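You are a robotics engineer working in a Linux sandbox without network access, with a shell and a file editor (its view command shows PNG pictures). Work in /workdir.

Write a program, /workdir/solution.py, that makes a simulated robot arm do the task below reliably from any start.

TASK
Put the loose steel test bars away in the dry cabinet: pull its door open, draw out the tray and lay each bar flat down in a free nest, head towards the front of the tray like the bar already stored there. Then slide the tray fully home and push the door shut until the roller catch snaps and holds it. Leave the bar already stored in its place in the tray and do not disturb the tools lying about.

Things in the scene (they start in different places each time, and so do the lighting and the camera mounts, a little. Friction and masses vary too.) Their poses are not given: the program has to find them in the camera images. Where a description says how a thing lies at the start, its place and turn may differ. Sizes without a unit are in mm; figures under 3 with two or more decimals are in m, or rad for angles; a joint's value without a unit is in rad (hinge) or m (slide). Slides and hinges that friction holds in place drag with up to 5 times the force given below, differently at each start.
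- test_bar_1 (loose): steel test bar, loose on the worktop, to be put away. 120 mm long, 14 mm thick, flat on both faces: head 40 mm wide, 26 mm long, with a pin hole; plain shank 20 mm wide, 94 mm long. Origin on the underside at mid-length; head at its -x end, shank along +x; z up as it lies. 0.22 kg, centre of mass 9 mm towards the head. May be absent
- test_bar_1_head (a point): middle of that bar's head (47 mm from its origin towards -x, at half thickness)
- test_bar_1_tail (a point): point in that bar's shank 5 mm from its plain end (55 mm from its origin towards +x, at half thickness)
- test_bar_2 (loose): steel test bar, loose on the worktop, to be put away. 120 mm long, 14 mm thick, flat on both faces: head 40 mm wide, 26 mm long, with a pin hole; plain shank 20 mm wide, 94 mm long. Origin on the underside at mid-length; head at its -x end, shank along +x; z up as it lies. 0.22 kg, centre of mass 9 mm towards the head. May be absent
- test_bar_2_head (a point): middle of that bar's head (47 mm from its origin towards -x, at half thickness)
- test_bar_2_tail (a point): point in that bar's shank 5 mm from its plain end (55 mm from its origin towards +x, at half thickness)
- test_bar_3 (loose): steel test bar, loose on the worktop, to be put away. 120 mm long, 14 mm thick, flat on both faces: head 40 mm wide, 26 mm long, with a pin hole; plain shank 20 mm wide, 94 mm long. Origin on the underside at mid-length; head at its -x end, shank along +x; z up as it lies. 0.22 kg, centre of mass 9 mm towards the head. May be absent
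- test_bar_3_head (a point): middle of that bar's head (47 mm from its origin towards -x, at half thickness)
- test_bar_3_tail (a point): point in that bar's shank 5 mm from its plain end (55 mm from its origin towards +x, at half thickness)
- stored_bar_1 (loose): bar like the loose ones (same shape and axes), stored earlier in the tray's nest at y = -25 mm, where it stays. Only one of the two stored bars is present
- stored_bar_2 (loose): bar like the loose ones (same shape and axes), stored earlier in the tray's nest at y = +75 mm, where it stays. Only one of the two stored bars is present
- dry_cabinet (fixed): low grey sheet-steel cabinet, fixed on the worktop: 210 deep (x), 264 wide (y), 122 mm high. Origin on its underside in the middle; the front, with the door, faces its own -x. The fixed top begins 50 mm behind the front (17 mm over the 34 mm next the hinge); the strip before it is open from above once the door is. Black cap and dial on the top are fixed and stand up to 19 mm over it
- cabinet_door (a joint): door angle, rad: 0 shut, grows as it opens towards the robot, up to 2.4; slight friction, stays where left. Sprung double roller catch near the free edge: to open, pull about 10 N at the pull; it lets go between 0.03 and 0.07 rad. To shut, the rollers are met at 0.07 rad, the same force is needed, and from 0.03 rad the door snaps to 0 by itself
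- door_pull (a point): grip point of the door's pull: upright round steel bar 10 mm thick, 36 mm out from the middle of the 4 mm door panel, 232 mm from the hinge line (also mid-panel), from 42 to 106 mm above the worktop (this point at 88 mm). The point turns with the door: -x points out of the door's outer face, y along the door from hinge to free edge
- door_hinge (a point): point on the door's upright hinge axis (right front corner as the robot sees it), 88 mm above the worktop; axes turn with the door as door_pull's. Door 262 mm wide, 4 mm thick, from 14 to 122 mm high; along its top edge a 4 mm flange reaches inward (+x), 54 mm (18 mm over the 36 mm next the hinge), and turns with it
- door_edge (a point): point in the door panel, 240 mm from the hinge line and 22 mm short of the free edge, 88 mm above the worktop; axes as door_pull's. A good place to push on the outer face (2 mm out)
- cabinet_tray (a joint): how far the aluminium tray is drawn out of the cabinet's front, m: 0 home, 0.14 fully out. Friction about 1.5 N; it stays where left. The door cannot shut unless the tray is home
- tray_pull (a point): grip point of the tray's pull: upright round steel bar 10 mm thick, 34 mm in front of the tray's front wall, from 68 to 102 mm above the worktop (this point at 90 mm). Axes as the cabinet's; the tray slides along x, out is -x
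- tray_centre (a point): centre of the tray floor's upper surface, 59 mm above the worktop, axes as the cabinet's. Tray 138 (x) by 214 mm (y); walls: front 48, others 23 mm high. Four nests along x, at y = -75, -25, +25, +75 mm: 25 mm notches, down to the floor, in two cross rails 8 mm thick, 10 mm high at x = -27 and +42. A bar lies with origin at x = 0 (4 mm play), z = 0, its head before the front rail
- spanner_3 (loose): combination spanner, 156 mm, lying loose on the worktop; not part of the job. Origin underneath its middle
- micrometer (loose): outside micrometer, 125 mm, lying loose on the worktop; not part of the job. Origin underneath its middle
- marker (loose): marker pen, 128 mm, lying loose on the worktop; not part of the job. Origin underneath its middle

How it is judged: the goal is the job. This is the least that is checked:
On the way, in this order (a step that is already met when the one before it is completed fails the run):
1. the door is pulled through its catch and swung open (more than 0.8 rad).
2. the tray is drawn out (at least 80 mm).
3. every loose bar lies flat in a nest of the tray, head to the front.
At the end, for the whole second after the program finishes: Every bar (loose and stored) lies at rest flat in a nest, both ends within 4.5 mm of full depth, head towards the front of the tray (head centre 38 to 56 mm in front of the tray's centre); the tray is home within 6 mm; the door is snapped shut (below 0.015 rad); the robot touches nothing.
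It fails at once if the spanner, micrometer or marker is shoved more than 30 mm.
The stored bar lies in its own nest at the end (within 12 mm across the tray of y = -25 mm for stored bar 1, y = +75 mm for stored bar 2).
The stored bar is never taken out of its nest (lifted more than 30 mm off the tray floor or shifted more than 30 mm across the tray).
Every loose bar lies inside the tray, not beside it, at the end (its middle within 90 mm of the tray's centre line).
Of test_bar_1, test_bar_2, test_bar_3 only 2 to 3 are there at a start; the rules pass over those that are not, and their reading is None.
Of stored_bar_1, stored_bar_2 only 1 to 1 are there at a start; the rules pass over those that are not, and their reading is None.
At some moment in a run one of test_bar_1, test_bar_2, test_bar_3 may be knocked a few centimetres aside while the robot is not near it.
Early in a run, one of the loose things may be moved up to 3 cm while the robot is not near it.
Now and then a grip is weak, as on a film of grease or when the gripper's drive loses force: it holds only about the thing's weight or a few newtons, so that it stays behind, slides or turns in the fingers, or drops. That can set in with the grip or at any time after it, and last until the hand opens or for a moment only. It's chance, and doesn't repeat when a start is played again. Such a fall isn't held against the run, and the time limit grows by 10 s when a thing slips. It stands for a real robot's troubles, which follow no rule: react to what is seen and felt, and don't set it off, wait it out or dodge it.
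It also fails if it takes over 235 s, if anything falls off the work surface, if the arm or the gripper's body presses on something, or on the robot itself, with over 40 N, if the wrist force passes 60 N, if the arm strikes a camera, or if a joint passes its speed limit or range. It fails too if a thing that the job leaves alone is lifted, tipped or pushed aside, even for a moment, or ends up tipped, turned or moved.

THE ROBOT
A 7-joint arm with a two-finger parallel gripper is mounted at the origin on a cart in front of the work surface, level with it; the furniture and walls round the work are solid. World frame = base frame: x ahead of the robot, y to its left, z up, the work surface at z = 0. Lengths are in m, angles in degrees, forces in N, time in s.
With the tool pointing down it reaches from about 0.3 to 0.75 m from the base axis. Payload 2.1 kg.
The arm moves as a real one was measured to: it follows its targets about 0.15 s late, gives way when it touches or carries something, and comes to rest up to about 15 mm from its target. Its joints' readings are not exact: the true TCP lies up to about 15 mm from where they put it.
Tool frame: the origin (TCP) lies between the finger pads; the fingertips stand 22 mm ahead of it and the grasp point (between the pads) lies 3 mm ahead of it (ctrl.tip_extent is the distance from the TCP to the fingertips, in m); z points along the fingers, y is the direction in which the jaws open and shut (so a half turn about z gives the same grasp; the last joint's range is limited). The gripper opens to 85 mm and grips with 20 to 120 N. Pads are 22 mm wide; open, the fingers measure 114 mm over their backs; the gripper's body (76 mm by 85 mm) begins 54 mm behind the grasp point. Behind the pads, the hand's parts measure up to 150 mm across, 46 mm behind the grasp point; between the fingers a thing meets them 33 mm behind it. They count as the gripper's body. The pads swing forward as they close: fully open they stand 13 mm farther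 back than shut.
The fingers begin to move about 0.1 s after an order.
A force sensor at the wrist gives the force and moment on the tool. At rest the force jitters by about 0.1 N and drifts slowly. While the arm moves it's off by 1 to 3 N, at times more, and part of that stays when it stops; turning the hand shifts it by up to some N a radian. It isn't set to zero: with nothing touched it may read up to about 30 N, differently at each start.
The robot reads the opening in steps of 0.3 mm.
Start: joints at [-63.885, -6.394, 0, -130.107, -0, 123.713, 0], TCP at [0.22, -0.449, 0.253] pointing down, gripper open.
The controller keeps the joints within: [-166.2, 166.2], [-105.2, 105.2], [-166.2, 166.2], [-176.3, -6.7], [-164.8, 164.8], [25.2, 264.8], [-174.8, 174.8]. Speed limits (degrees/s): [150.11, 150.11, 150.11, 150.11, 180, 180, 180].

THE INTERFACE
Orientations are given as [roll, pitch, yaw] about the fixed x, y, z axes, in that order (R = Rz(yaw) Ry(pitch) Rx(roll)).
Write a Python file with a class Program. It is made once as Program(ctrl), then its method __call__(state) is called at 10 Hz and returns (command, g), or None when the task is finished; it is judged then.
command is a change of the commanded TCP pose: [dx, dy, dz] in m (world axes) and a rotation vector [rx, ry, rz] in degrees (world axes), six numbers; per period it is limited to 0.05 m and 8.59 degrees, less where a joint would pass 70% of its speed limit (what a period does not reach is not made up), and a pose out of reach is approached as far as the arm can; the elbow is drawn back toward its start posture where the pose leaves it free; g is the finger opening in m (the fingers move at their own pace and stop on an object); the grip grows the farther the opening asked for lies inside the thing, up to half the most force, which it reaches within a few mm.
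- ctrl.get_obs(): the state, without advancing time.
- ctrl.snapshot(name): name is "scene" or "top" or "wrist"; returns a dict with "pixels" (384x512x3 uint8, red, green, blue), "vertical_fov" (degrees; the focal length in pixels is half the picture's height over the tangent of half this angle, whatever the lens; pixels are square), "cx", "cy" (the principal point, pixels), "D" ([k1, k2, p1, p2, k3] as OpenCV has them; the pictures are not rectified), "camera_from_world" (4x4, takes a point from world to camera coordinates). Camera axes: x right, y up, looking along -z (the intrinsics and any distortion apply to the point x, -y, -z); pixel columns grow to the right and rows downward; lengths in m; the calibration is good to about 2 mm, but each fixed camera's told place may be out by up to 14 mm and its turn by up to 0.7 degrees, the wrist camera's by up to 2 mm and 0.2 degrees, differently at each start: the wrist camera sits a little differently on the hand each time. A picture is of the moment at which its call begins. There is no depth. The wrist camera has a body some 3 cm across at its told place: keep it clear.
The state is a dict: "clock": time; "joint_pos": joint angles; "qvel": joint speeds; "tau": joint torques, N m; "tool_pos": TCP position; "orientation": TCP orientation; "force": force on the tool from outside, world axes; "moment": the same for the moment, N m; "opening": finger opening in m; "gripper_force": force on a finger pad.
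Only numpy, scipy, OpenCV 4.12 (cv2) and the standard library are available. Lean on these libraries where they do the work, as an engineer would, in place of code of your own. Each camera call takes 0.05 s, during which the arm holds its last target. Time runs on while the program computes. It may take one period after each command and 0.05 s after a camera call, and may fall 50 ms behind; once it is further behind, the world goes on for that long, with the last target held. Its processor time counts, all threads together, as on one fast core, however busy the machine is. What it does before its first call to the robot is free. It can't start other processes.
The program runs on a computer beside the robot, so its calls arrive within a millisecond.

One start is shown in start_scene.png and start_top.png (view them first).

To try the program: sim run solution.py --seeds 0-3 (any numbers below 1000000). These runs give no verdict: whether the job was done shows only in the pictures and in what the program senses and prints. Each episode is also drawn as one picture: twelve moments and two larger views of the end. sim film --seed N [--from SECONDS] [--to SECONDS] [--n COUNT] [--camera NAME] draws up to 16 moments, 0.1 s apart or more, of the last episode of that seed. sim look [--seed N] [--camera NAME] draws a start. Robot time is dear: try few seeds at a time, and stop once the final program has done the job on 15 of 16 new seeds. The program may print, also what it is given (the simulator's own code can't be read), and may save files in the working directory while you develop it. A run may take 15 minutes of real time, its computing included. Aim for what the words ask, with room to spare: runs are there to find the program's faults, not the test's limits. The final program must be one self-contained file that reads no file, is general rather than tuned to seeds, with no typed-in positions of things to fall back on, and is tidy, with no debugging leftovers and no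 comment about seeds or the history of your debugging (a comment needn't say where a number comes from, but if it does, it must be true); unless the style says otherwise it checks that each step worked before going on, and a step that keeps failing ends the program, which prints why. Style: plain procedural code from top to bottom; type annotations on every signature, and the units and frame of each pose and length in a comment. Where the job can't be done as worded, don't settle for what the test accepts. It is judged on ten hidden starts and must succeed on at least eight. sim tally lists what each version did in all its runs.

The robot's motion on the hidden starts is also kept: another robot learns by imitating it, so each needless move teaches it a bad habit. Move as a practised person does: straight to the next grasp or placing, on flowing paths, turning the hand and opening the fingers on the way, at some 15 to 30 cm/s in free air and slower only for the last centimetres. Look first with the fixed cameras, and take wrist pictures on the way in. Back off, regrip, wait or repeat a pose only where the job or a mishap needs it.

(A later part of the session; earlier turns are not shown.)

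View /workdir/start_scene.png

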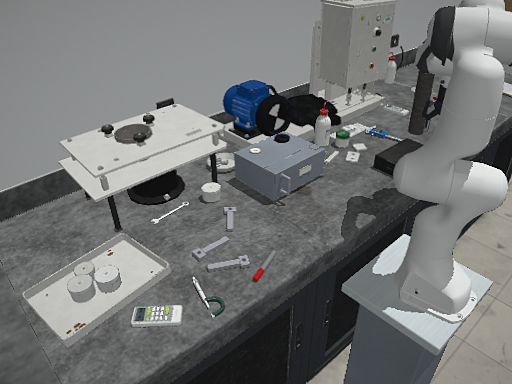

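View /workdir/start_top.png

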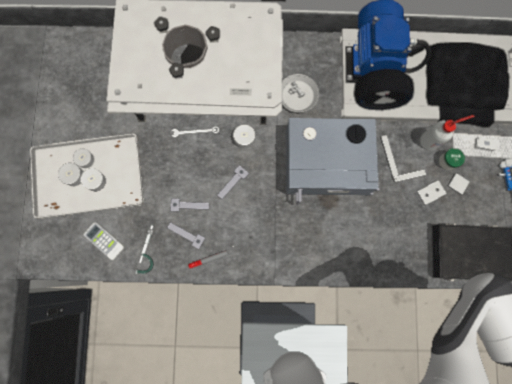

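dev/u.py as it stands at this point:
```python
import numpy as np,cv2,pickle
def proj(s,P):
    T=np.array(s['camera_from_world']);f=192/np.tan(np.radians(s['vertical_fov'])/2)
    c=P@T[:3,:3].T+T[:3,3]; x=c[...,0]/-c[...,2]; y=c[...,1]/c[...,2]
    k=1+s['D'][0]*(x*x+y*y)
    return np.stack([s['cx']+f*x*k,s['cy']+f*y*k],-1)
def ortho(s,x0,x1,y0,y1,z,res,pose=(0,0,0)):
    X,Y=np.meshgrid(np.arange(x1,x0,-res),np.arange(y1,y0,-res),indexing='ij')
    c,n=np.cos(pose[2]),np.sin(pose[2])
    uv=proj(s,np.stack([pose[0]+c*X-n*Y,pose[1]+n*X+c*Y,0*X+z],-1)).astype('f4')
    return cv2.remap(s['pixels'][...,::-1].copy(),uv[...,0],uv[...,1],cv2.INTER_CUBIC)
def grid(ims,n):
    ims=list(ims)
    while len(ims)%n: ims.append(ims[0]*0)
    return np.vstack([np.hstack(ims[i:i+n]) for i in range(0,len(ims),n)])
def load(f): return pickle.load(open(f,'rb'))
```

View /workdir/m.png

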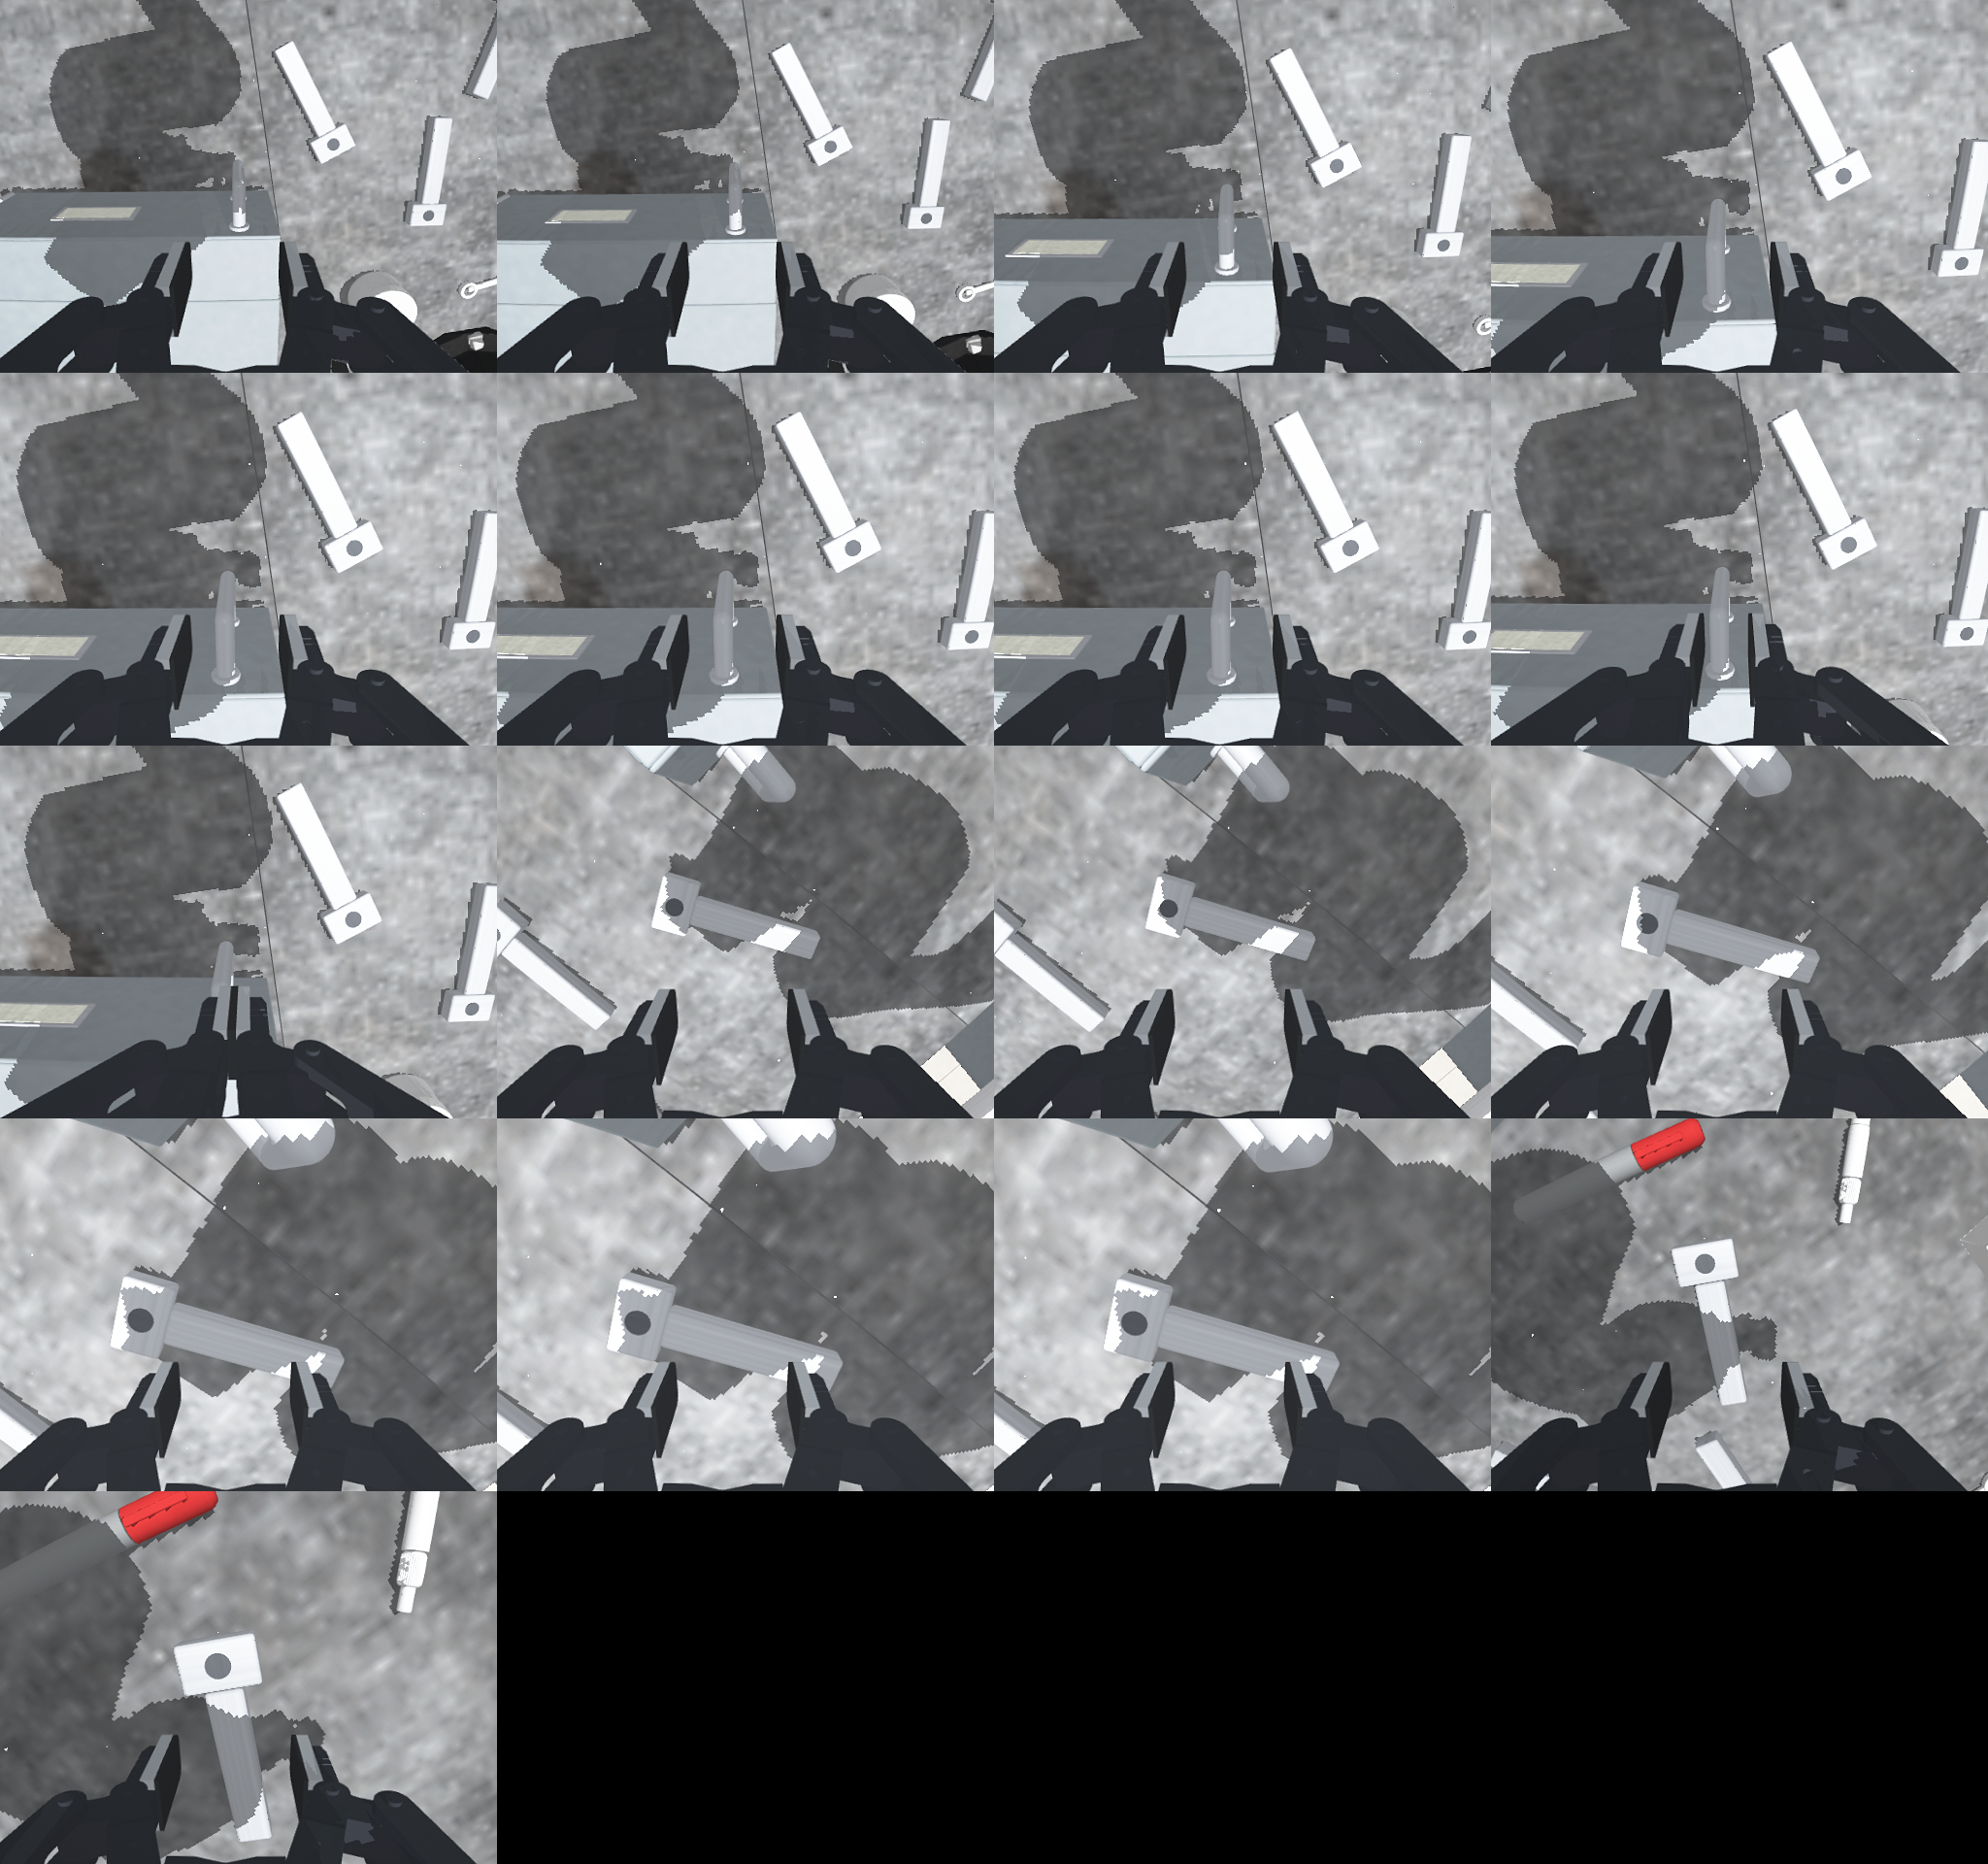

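```bash
cd /workdir; cat > dev/vis.py <<'E'
from __future__ import annotations

from typing import Any, Callable, Generator, NamedTuple

import cv2
import numpy as np
from scipy.spatial.transform import Rotation

Array = np.ndarray
cv2.setNumThreads(1)


def vec(*values: float) -> Array:
    return np.array(values, float)


def wrap(angle: float) -> float:
    """The same angle (rad) within -pi..pi."""
    return (angle + np.pi) % (2 * np.pi) - np.pi


def pose_of(position: Array, yaw: float) -> Array:
    """Level pose from a position (m) and a yaw (rad), in the position's frame."""
    return vec(*position, 0.0, 0.0, yaw)


def axes(pose: Array) -> Array:
    """Rotation matrix of a pose."""
    return Rotation.from_euler("xyz", pose[3:]).as_matrix()


def locate(pose: Array, local: Array) -> Array:
    """Points (m) given in a pose's own frame, in the frame that the pose is given in."""
    return local @ axes(pose).T + pose[:3]


def localise(pose: Array, points: Array) -> Array:
    """Inverse of locate: points (m) in the pose's own frame."""
    return (points - pose[:3]) @ axes(pose)


class View(NamedTuple):
    shade: Array      # logarithm of the brightness, so that contrast is the same in light and shadow
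    clear: Array      # 1 where the hand is not in the way, else 0
    to_camera: Array  # 4x4, from the frame in which things are sought to the camera's (m)
    focal: float      # pixels
    centre: Array     # principal point, pixels
    k1: float         # radial distortion


def make_view(shot: dict[str, Any]) -> View:
    grey = cv2.cvtColor(shot["pixels"], cv2.COLOR_RGB2GRAY).astype(np.float32)
    shade = cv2.GaussianBlur(np.log(grey + 12.0), (0, 0), 0.7)
    clear = np.zeros_like(shade)
    clear[3:-3, 3:-3] = 1.0
    focal = grey.shape[0] / 2 / np.tan(np.radians(shot["vertical_fov"]) / 2)
    return View(shade, clear, np.array(shot["camera_from_world"]), focal,
                vec(shot["cx"], shot["cy"]), float(shot["D"][0]))


def project(view: View, points: Array) -> Array:
    """Pixels of points (m, in the view's frame)."""
    seen = points @ view.to_camera[:3, :3].T + view.to_camera[:3, 3]
    flat = seen[..., :2] * vec(1, -1) / np.maximum(-seen[..., 2:], 0.01)
    radius2 = np.minimum((flat ** 2).sum(-1, keepdims=True), 1.5)
    return view.centre + view.focal * flat * (1 + view.k1 * radius2)


def sample(image: Array, pixels: Array) -> Array:
    """Values of an image at an (n, m, 2) array of pixels; 0 outside it."""
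    return cv2.remap(image, pixels.astype(np.float32), None, cv2.INTER_LINEAR)


def mask_hand(view: View, tool: Array, opening: float) -> None:
    """Blank out the fingers (tool: TCP pose in the view's frame; opening in m)."""
    for side in (-1, 1):
        inner = opening / 2 - 0.003
        outline = np.array([[-0.015, inner, 0.026], [-0.015, inner + 0.017, 0.026],  # m, tool frame
                            [-0.018, inner + 0.026, -0.012], [-0.022, inner + 0.040, -0.022],
                            [-0.022, inner + 0.060, -0.060], [0.02, inner, -0.060], [0.014, inner, 0.026]])
        pixels = project(view, locate(tool, outline * vec(1, side, 1)))
        cv2.fillPoly(view.clear, [pixels.astype(np.int32)], 0.0)
    view.clear[-24:] = 0.0


def line(start: tuple, end: tuple, bright: int = 0, step: float = 5.0) -> Array:
    """Edge between two points given in mm. Rows: point (m), direction, and `bright`:
    1 if the left side, seen from above, is the brighter, -1 if the right, 0 if not known."""
    a, b = vec(*start), vec(*end)
    length = np.linalg.norm(b - a)
    count = max(2, round(length / step))
    points = a + np.outer((np.arange(count) + 0.5) / count, b - a)
    return np.column_stack([points / 1000, np.tile((b - a) / length, (count, 1)), np.full(count, bright)])


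def outline(corners: list[tuple], z: float, bright: int, step: float) -> Array:
    """Edges of a level polygon, anticlockwise (mm)."""
    return np.vstack([line((*a, z), (*b, z), bright, step) for a, b in zip(corners, corners[1:] + corners[:1])])


def circle(x: float, y: float, z: float, radius: float, bright: int, count: int) -> Array:
    """Edge of a level disc, anticlockwise (mm)."""
    turn = np.arange(count) * 2 * np.pi / count
    cos, sin, one = np.cos(turn), np.sin(turn), np.ones(count)
    return np.column_stack([(x + radius * cos) / 1000, (y + radius * sin) / 1000, z / 1000 * one,
                            -sin, cos, 0 * one, bright * one])


def edge_pixels(view: View, model: Array, pose: Array) -> tuple[Array, Array]:
    """Where a model's edge points fall in the picture, and the unit normals to their left."""
    pixels, ahead = project(view, locate(pose, np.stack([model[:, :3], model[:, :3] + 0.001 * model[:, 3:6]])))
    along = (ahead - pixels) / (np.linalg.norm(ahead - pixels, axis=1, keepdims=True) + 1e-9)
    return pixels, along[:, ::-1] * vec(1, -1)


def search(view: View, model: Array, guess: Array, reach: float, step: float,
           turns: Array, lifts: Array) -> Array:
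    """Best pose on a grid round a guess: within `reach` (m) in x and y by `step` (m),
    turned by each of `turns` (rad) and raised by each of `lifts` (m)."""
    offsets = np.arange(-reach, reach + step / 2, step)
    shifts = np.stack(np.meshgrid(offsets, offsets), -1).reshape(-1, 2).astype(np.float32)
    points = locate(guess, model[:, :3])
    slope = np.stack([project(view, points + 0.001 * e) - project(view, points) for e in np.eye(3)[:2]], 1) * 1000
    moves = shifts @ slope.astype(np.float32)
    width = max(1.0, 0.6 * step * float(np.median(np.linalg.norm(slope[:, 0], axis=1))))  # pixels
    soft = cv2.GaussianBlur(view.shade, (0, 0), width)
    rise_x, rise_y = (cv2.Sobel(soft, cv2.CV_32F, *order, scale=width / 3.2) * view.clear for order in ((1, 0), (0, 1)))
    scale = 1 / (np.hypot(rise_x, rise_y) + 0.15)
    rise = cv2.merge([rise_x * scale, rise_y * scale])
    signed = model[:, 6] != 0
    best, best_score = guess, -np.inf
    for turn in turns:
        for lift in lifts:
            pose = guess + vec(0, 0, lift, 0, 0, turn)
            pixels, normals = edge_pixels(view, model, pose)
            normals[signed] *= model[signed, 6:]
            found = sample(rise, pixels[:, None].astype(np.float32) + moves)
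            match = (found @ normals[:, :, None].astype(np.float32))[..., 0]
            match *= np.abs(match)
            score = np.maximum(match[signed], -0.1).sum(0) + np.abs(match[~signed]).sum(0)
            if score.max() > best_score:
                best, best_score = pose + vec(*shifts[score.argmax()], 0, 0, 0, 0), score.max()
    return best


def find_edges(view: View, model: Array, pose: Array, reach: float) -> tuple[Array, Array, Array, Array]:
    """Look `reach` pixels to either side of each model point for its edge.
    Returns the edges' pixels, their normals, their weights (0..1) and which points are in sight."""
    pixels, normals = edge_pixels(view, model, pose)
    offsets = np.arange(-reach - 1, reach + 1.01, 0.5)
    across = pixels[:, None] + offsets[:, None] * normals[:, None]
    along = (normals[:, ::-1] * vec(1, -1))[:, None]
    profile = sum(sample(view.shade, across + k * along) for k in (-1.5, 0.0, 1.5)) / 3
    in_sight = sample(view.clear, across).min(1) > 0.99
    rise = profile[:, 2:] - profile[:, :-2]
    rise = np.where(model[:, 6:] == 0, np.abs(rise), rise * model[:, 6:])
    before, here, after, offsets = rise[:, :-2], rise[:, 1:-1], rise[:, 2:], offsets[2:-2]
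    strength = np.where((here >= before) & (here > after), np.maximum(here - 0.012, 0), 0)
    strength = strength / (strength + 0.04)
    pick = (np.arange(len(model)), (strength * np.exp(-0.5 * (offsets / reach) ** 2)).argmax(1))
    fine = 0.25 * (after - before)[pick] / np.maximum((2 * here - before - after)[pick], 1e-6)
    found = pixels + (offsets[pick[1]] + np.clip(fine, -0.25, 0.25))[:, None] * normals
    return found, normals, strength[pick] * in_sight, in_sight


def refine(view: View, model: Array, guess: Array, spread: Array,
           reaches: tuple = (6, 3, 2), prior: Array | None = None) -> tuple[Array, float, float]:
    """Fit a model's pose to the picture's edges; `spread` (m, rad) says how far each of the six
    numbers may be from `prior` (the guess unless given). Returns the pose, how well its edges are
    borne out (0..1) and the share of them in sight."""
    pose, prior = guess.copy(), guess if prior is None else prior
    for reach in reaches:
        found, normals, weight, in_sight = find_edges(view, model, pose, reach)
        pixels = project(view, locate(pose, model[:, :3]))
        slope = np.column_stack([((project(view, locate(pose + 1e-4 * e, model[:, :3])) - pixels) * normals).sum(1)
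                                 for e in np.eye(6)]) / 1e-4
        gap, change = ((found - pixels) * normals).sum(1), np.zeros(6)
        for _ in range(5):
            trust = weight / (1 + ((gap - slope @ change) / (0.25 * reach)) ** 2)
            change = np.linalg.solve(slope.T @ (trust[:, None] * slope) + np.diag(spread ** -2.0),
                                     slope.T @ (trust * gap) + (prior - pose) / spread ** 2)
        pose += change
    borne_out = (weight * (np.abs(gap - slope @ change) < 1.0)).sum() / max(in_sight.sum(), 1)
    return pose, float(borne_out), float(in_sight.mean())

BAR = np.vstack([outline([(-60, -20), (-34, -20), (-34, -10), (60, -10), (60, 10), (-34, 10), (-34, 20), (-60, 20)], 14, 1, 4),
                 circle(-47, 0, 14, 6, -1, 12)])
E
cat >> dev/u.py <<'E'
from scipy.spatial.transform import Rotation as R
np.set_printoptions(precision=4,suppress=True,linewidth=200)
def toolpose(st): return np.r_[st['tool_pos'],np.radians(st['orientation'])]
def draw(V,s,items,k=2,view=None):
    v=view or V.make_view(s); im=s['pixels'][...,::-1].copy(); im[v.clear<.5]//=2; im[v.clear<.5,0]+=50
    im=cv2.resize(im,None,fx=k,fy=k,interpolation=cv2.INTER_LINEAR)
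    for m,p in items:
        for u in V.edge_pixels(v,m,p)[0]:
            if abs(u).max()<2000: cv2.circle(im,tuple(np.round(((u+.5)*k-.5)*8).astype(int)),8,(0,0,255),-1,cv2.LINE_AA,3)
    return im
def gortho(s,x0,x1,y0,y1,z,res,pose,g=0.01):
    im=ortho(s,x0,x1,y0,y1,z+pose[2],res,(pose[0],pose[1],pose[5]))
    for x in np.arange(np.ceil(x0/g)*g,x1,g):
        for y in np.arange(np.ceil(y0/g)*g,y1,g):
            big=abs(x/g/5-round(x/g/5))<.01 and abs(y/g/5-round(y/g/5))<.01
            cv2.circle(im,(int(round((y1-y)/res)),int(round((x1-x)/res))),2 if big else 1,(0,200,0) if big else (0,0,255),-1)
            if big: cv2.putText(im,'%d,%d'%(round(x*1e3),round(y*1e3)),(int(round((y1-y)/res))+3,int(round((x1-x)/res))-3),0,.4,(0,255,255))
    return im
E
cd dev; cat > t1.py <<'E'
from u import *
import vis as V,time
from vis import *
log,sn=load('../data/p1.pkl')
CAB=np.vstack([outline([(-109,-132),(105,-132),(105,132),(-109,132)],122,0,8),line((-109,-130,14),(-109,132,14),0,8)])
ims=[]
for i in (0,3,6):
    s=sn[i];v=make_view(s);mask_hand(v,toolpose(s['state']),s['state']['opening'])
    t=time.time();p=search(v,CAB,vec(.668,-.089,0,0,0,-.159),.04,.004,vec(-.02,0,.02),vec(-.01,0,.01));t1=time.time()
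    p2,q,f=refine(v,CAB,p,vec(.02,.02,.01,1e-4,1e-4,.05));print(p,p2,q,f,t1-t,time.time()-t1)
    ims.append(draw(V,s,[(CAB,p2)],view=v))
for i,g in ((0,vec(.5,.11,0,0,0,3.45)),(6,vec(.5,.11,0,0,0,3.45)),(9,vec(.5,.11,0,0,0,3.45)),(11,vec(.5,.11,0,0,0,3.45)),(14,vec(.5,.11,0,0,0,3.45)),(15,vec(.46,.32,0,0,0,-.45)),(16,vec(.46,.32,0,0,0,-.45))):
    s=sn[i];v=make_view(s);mask_hand(v,toolpose(s['state']),s['state']['opening'])
    t=time.time();p=search(v,BAR,g,.04,.004,np.arange(-3,4)*.08,vec(0));t1=time.time()
    p2,q,f=refine(v,BAR,p,vec(.02,.02,.01,1e-4,1e-4,.1),(8,4,2));print(p,p2,q,f,t1-t,time.time()-t1)
    if i in(11,14,16):ims.append(draw(V,s,[(BAR,p2)],view=v))
cv2.imwrite('../m.png',grid(ims,2))
E
python3 t1.py
```

View /workdir/m.png

```text
[ 0.676 -0.097 -0.01   0.     0.    -0.139] [ 0.6755 -0.0969 -0.0087 -0.      0.     -0.1362] 0.6699752282512647 0.3464052287581699 0.022304058074951172 0.002816915512084961
[ 0.68  -0.085 -0.01   0.     0.    -0.139] [ 0.6774 -0.0847 -0.0053  0.      0.     -0.1335] 0.6555845766016396 0.17647058823529413 0.022837400436401367 0.002660512924194336
[ 0.68  -0.085 -0.01   0.     0.    -0.139] [ 0.6774 -0.0847 -0.0052  0.      0.     -0.1332] 0.6951527975081985 0.16993464052287582 0.02196812629699707 0.002588510513305664
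[0.5   0.102 0.    0.    0.    3.53 ] [ 0.4996  0.1006 -0.0012  0.      0.      3.5127] 0.8336663427387982 1.0 0.008965492248535156 0.0026769638061523438
[0.5   0.106 0.    0.    0.    3.53 ] [ 0.4992  0.1042 -0.0001  0.      0.      3.5174] 0.7710127633951624 1.0 0.009108781814575195 0.0021965503692626953
[0.5   0.106 0.    0.    0.    3.53 ] [ 0.4985  0.1056  0.0022  0.     -0.      3.5214] 0.5922788121596142 1.0 0.010541200637817383 0.0022656917572021484
[0.5   0.106 0.    0.    0.    3.53 ] [ 0.498   0.0991  0.0165 -0.      0.      3.5361] 0.3504335444562306 0.8901098901098901 0.00944375991821289 0.002210855484008789
[0.5   0.106 0.    0.    0.    3.61 ] [ 0.4988  0.1023  0.0096 -0.      0.      3.5986] 0.25637611003445715 0.6923076923076923 0.010079145431518555 0.002192974090576172
[ 0.468  0.308  0.     0.     0.    -0.45 ] [ 0.4688  0.3074  0.0006  0.     -0.     -0.4442] 0.672984167022057 1.0 0.009251117706298828 0.0022666454315185547
[ 0.468  0.308  0.     0.     0.    -0.45 ] [ 0.4679  0.3088  0.0011 -0.     -0.     -0.4419] 0.5985675890450446 0.989010989010989 0.009644269943237305 0.0022344589233398438
```

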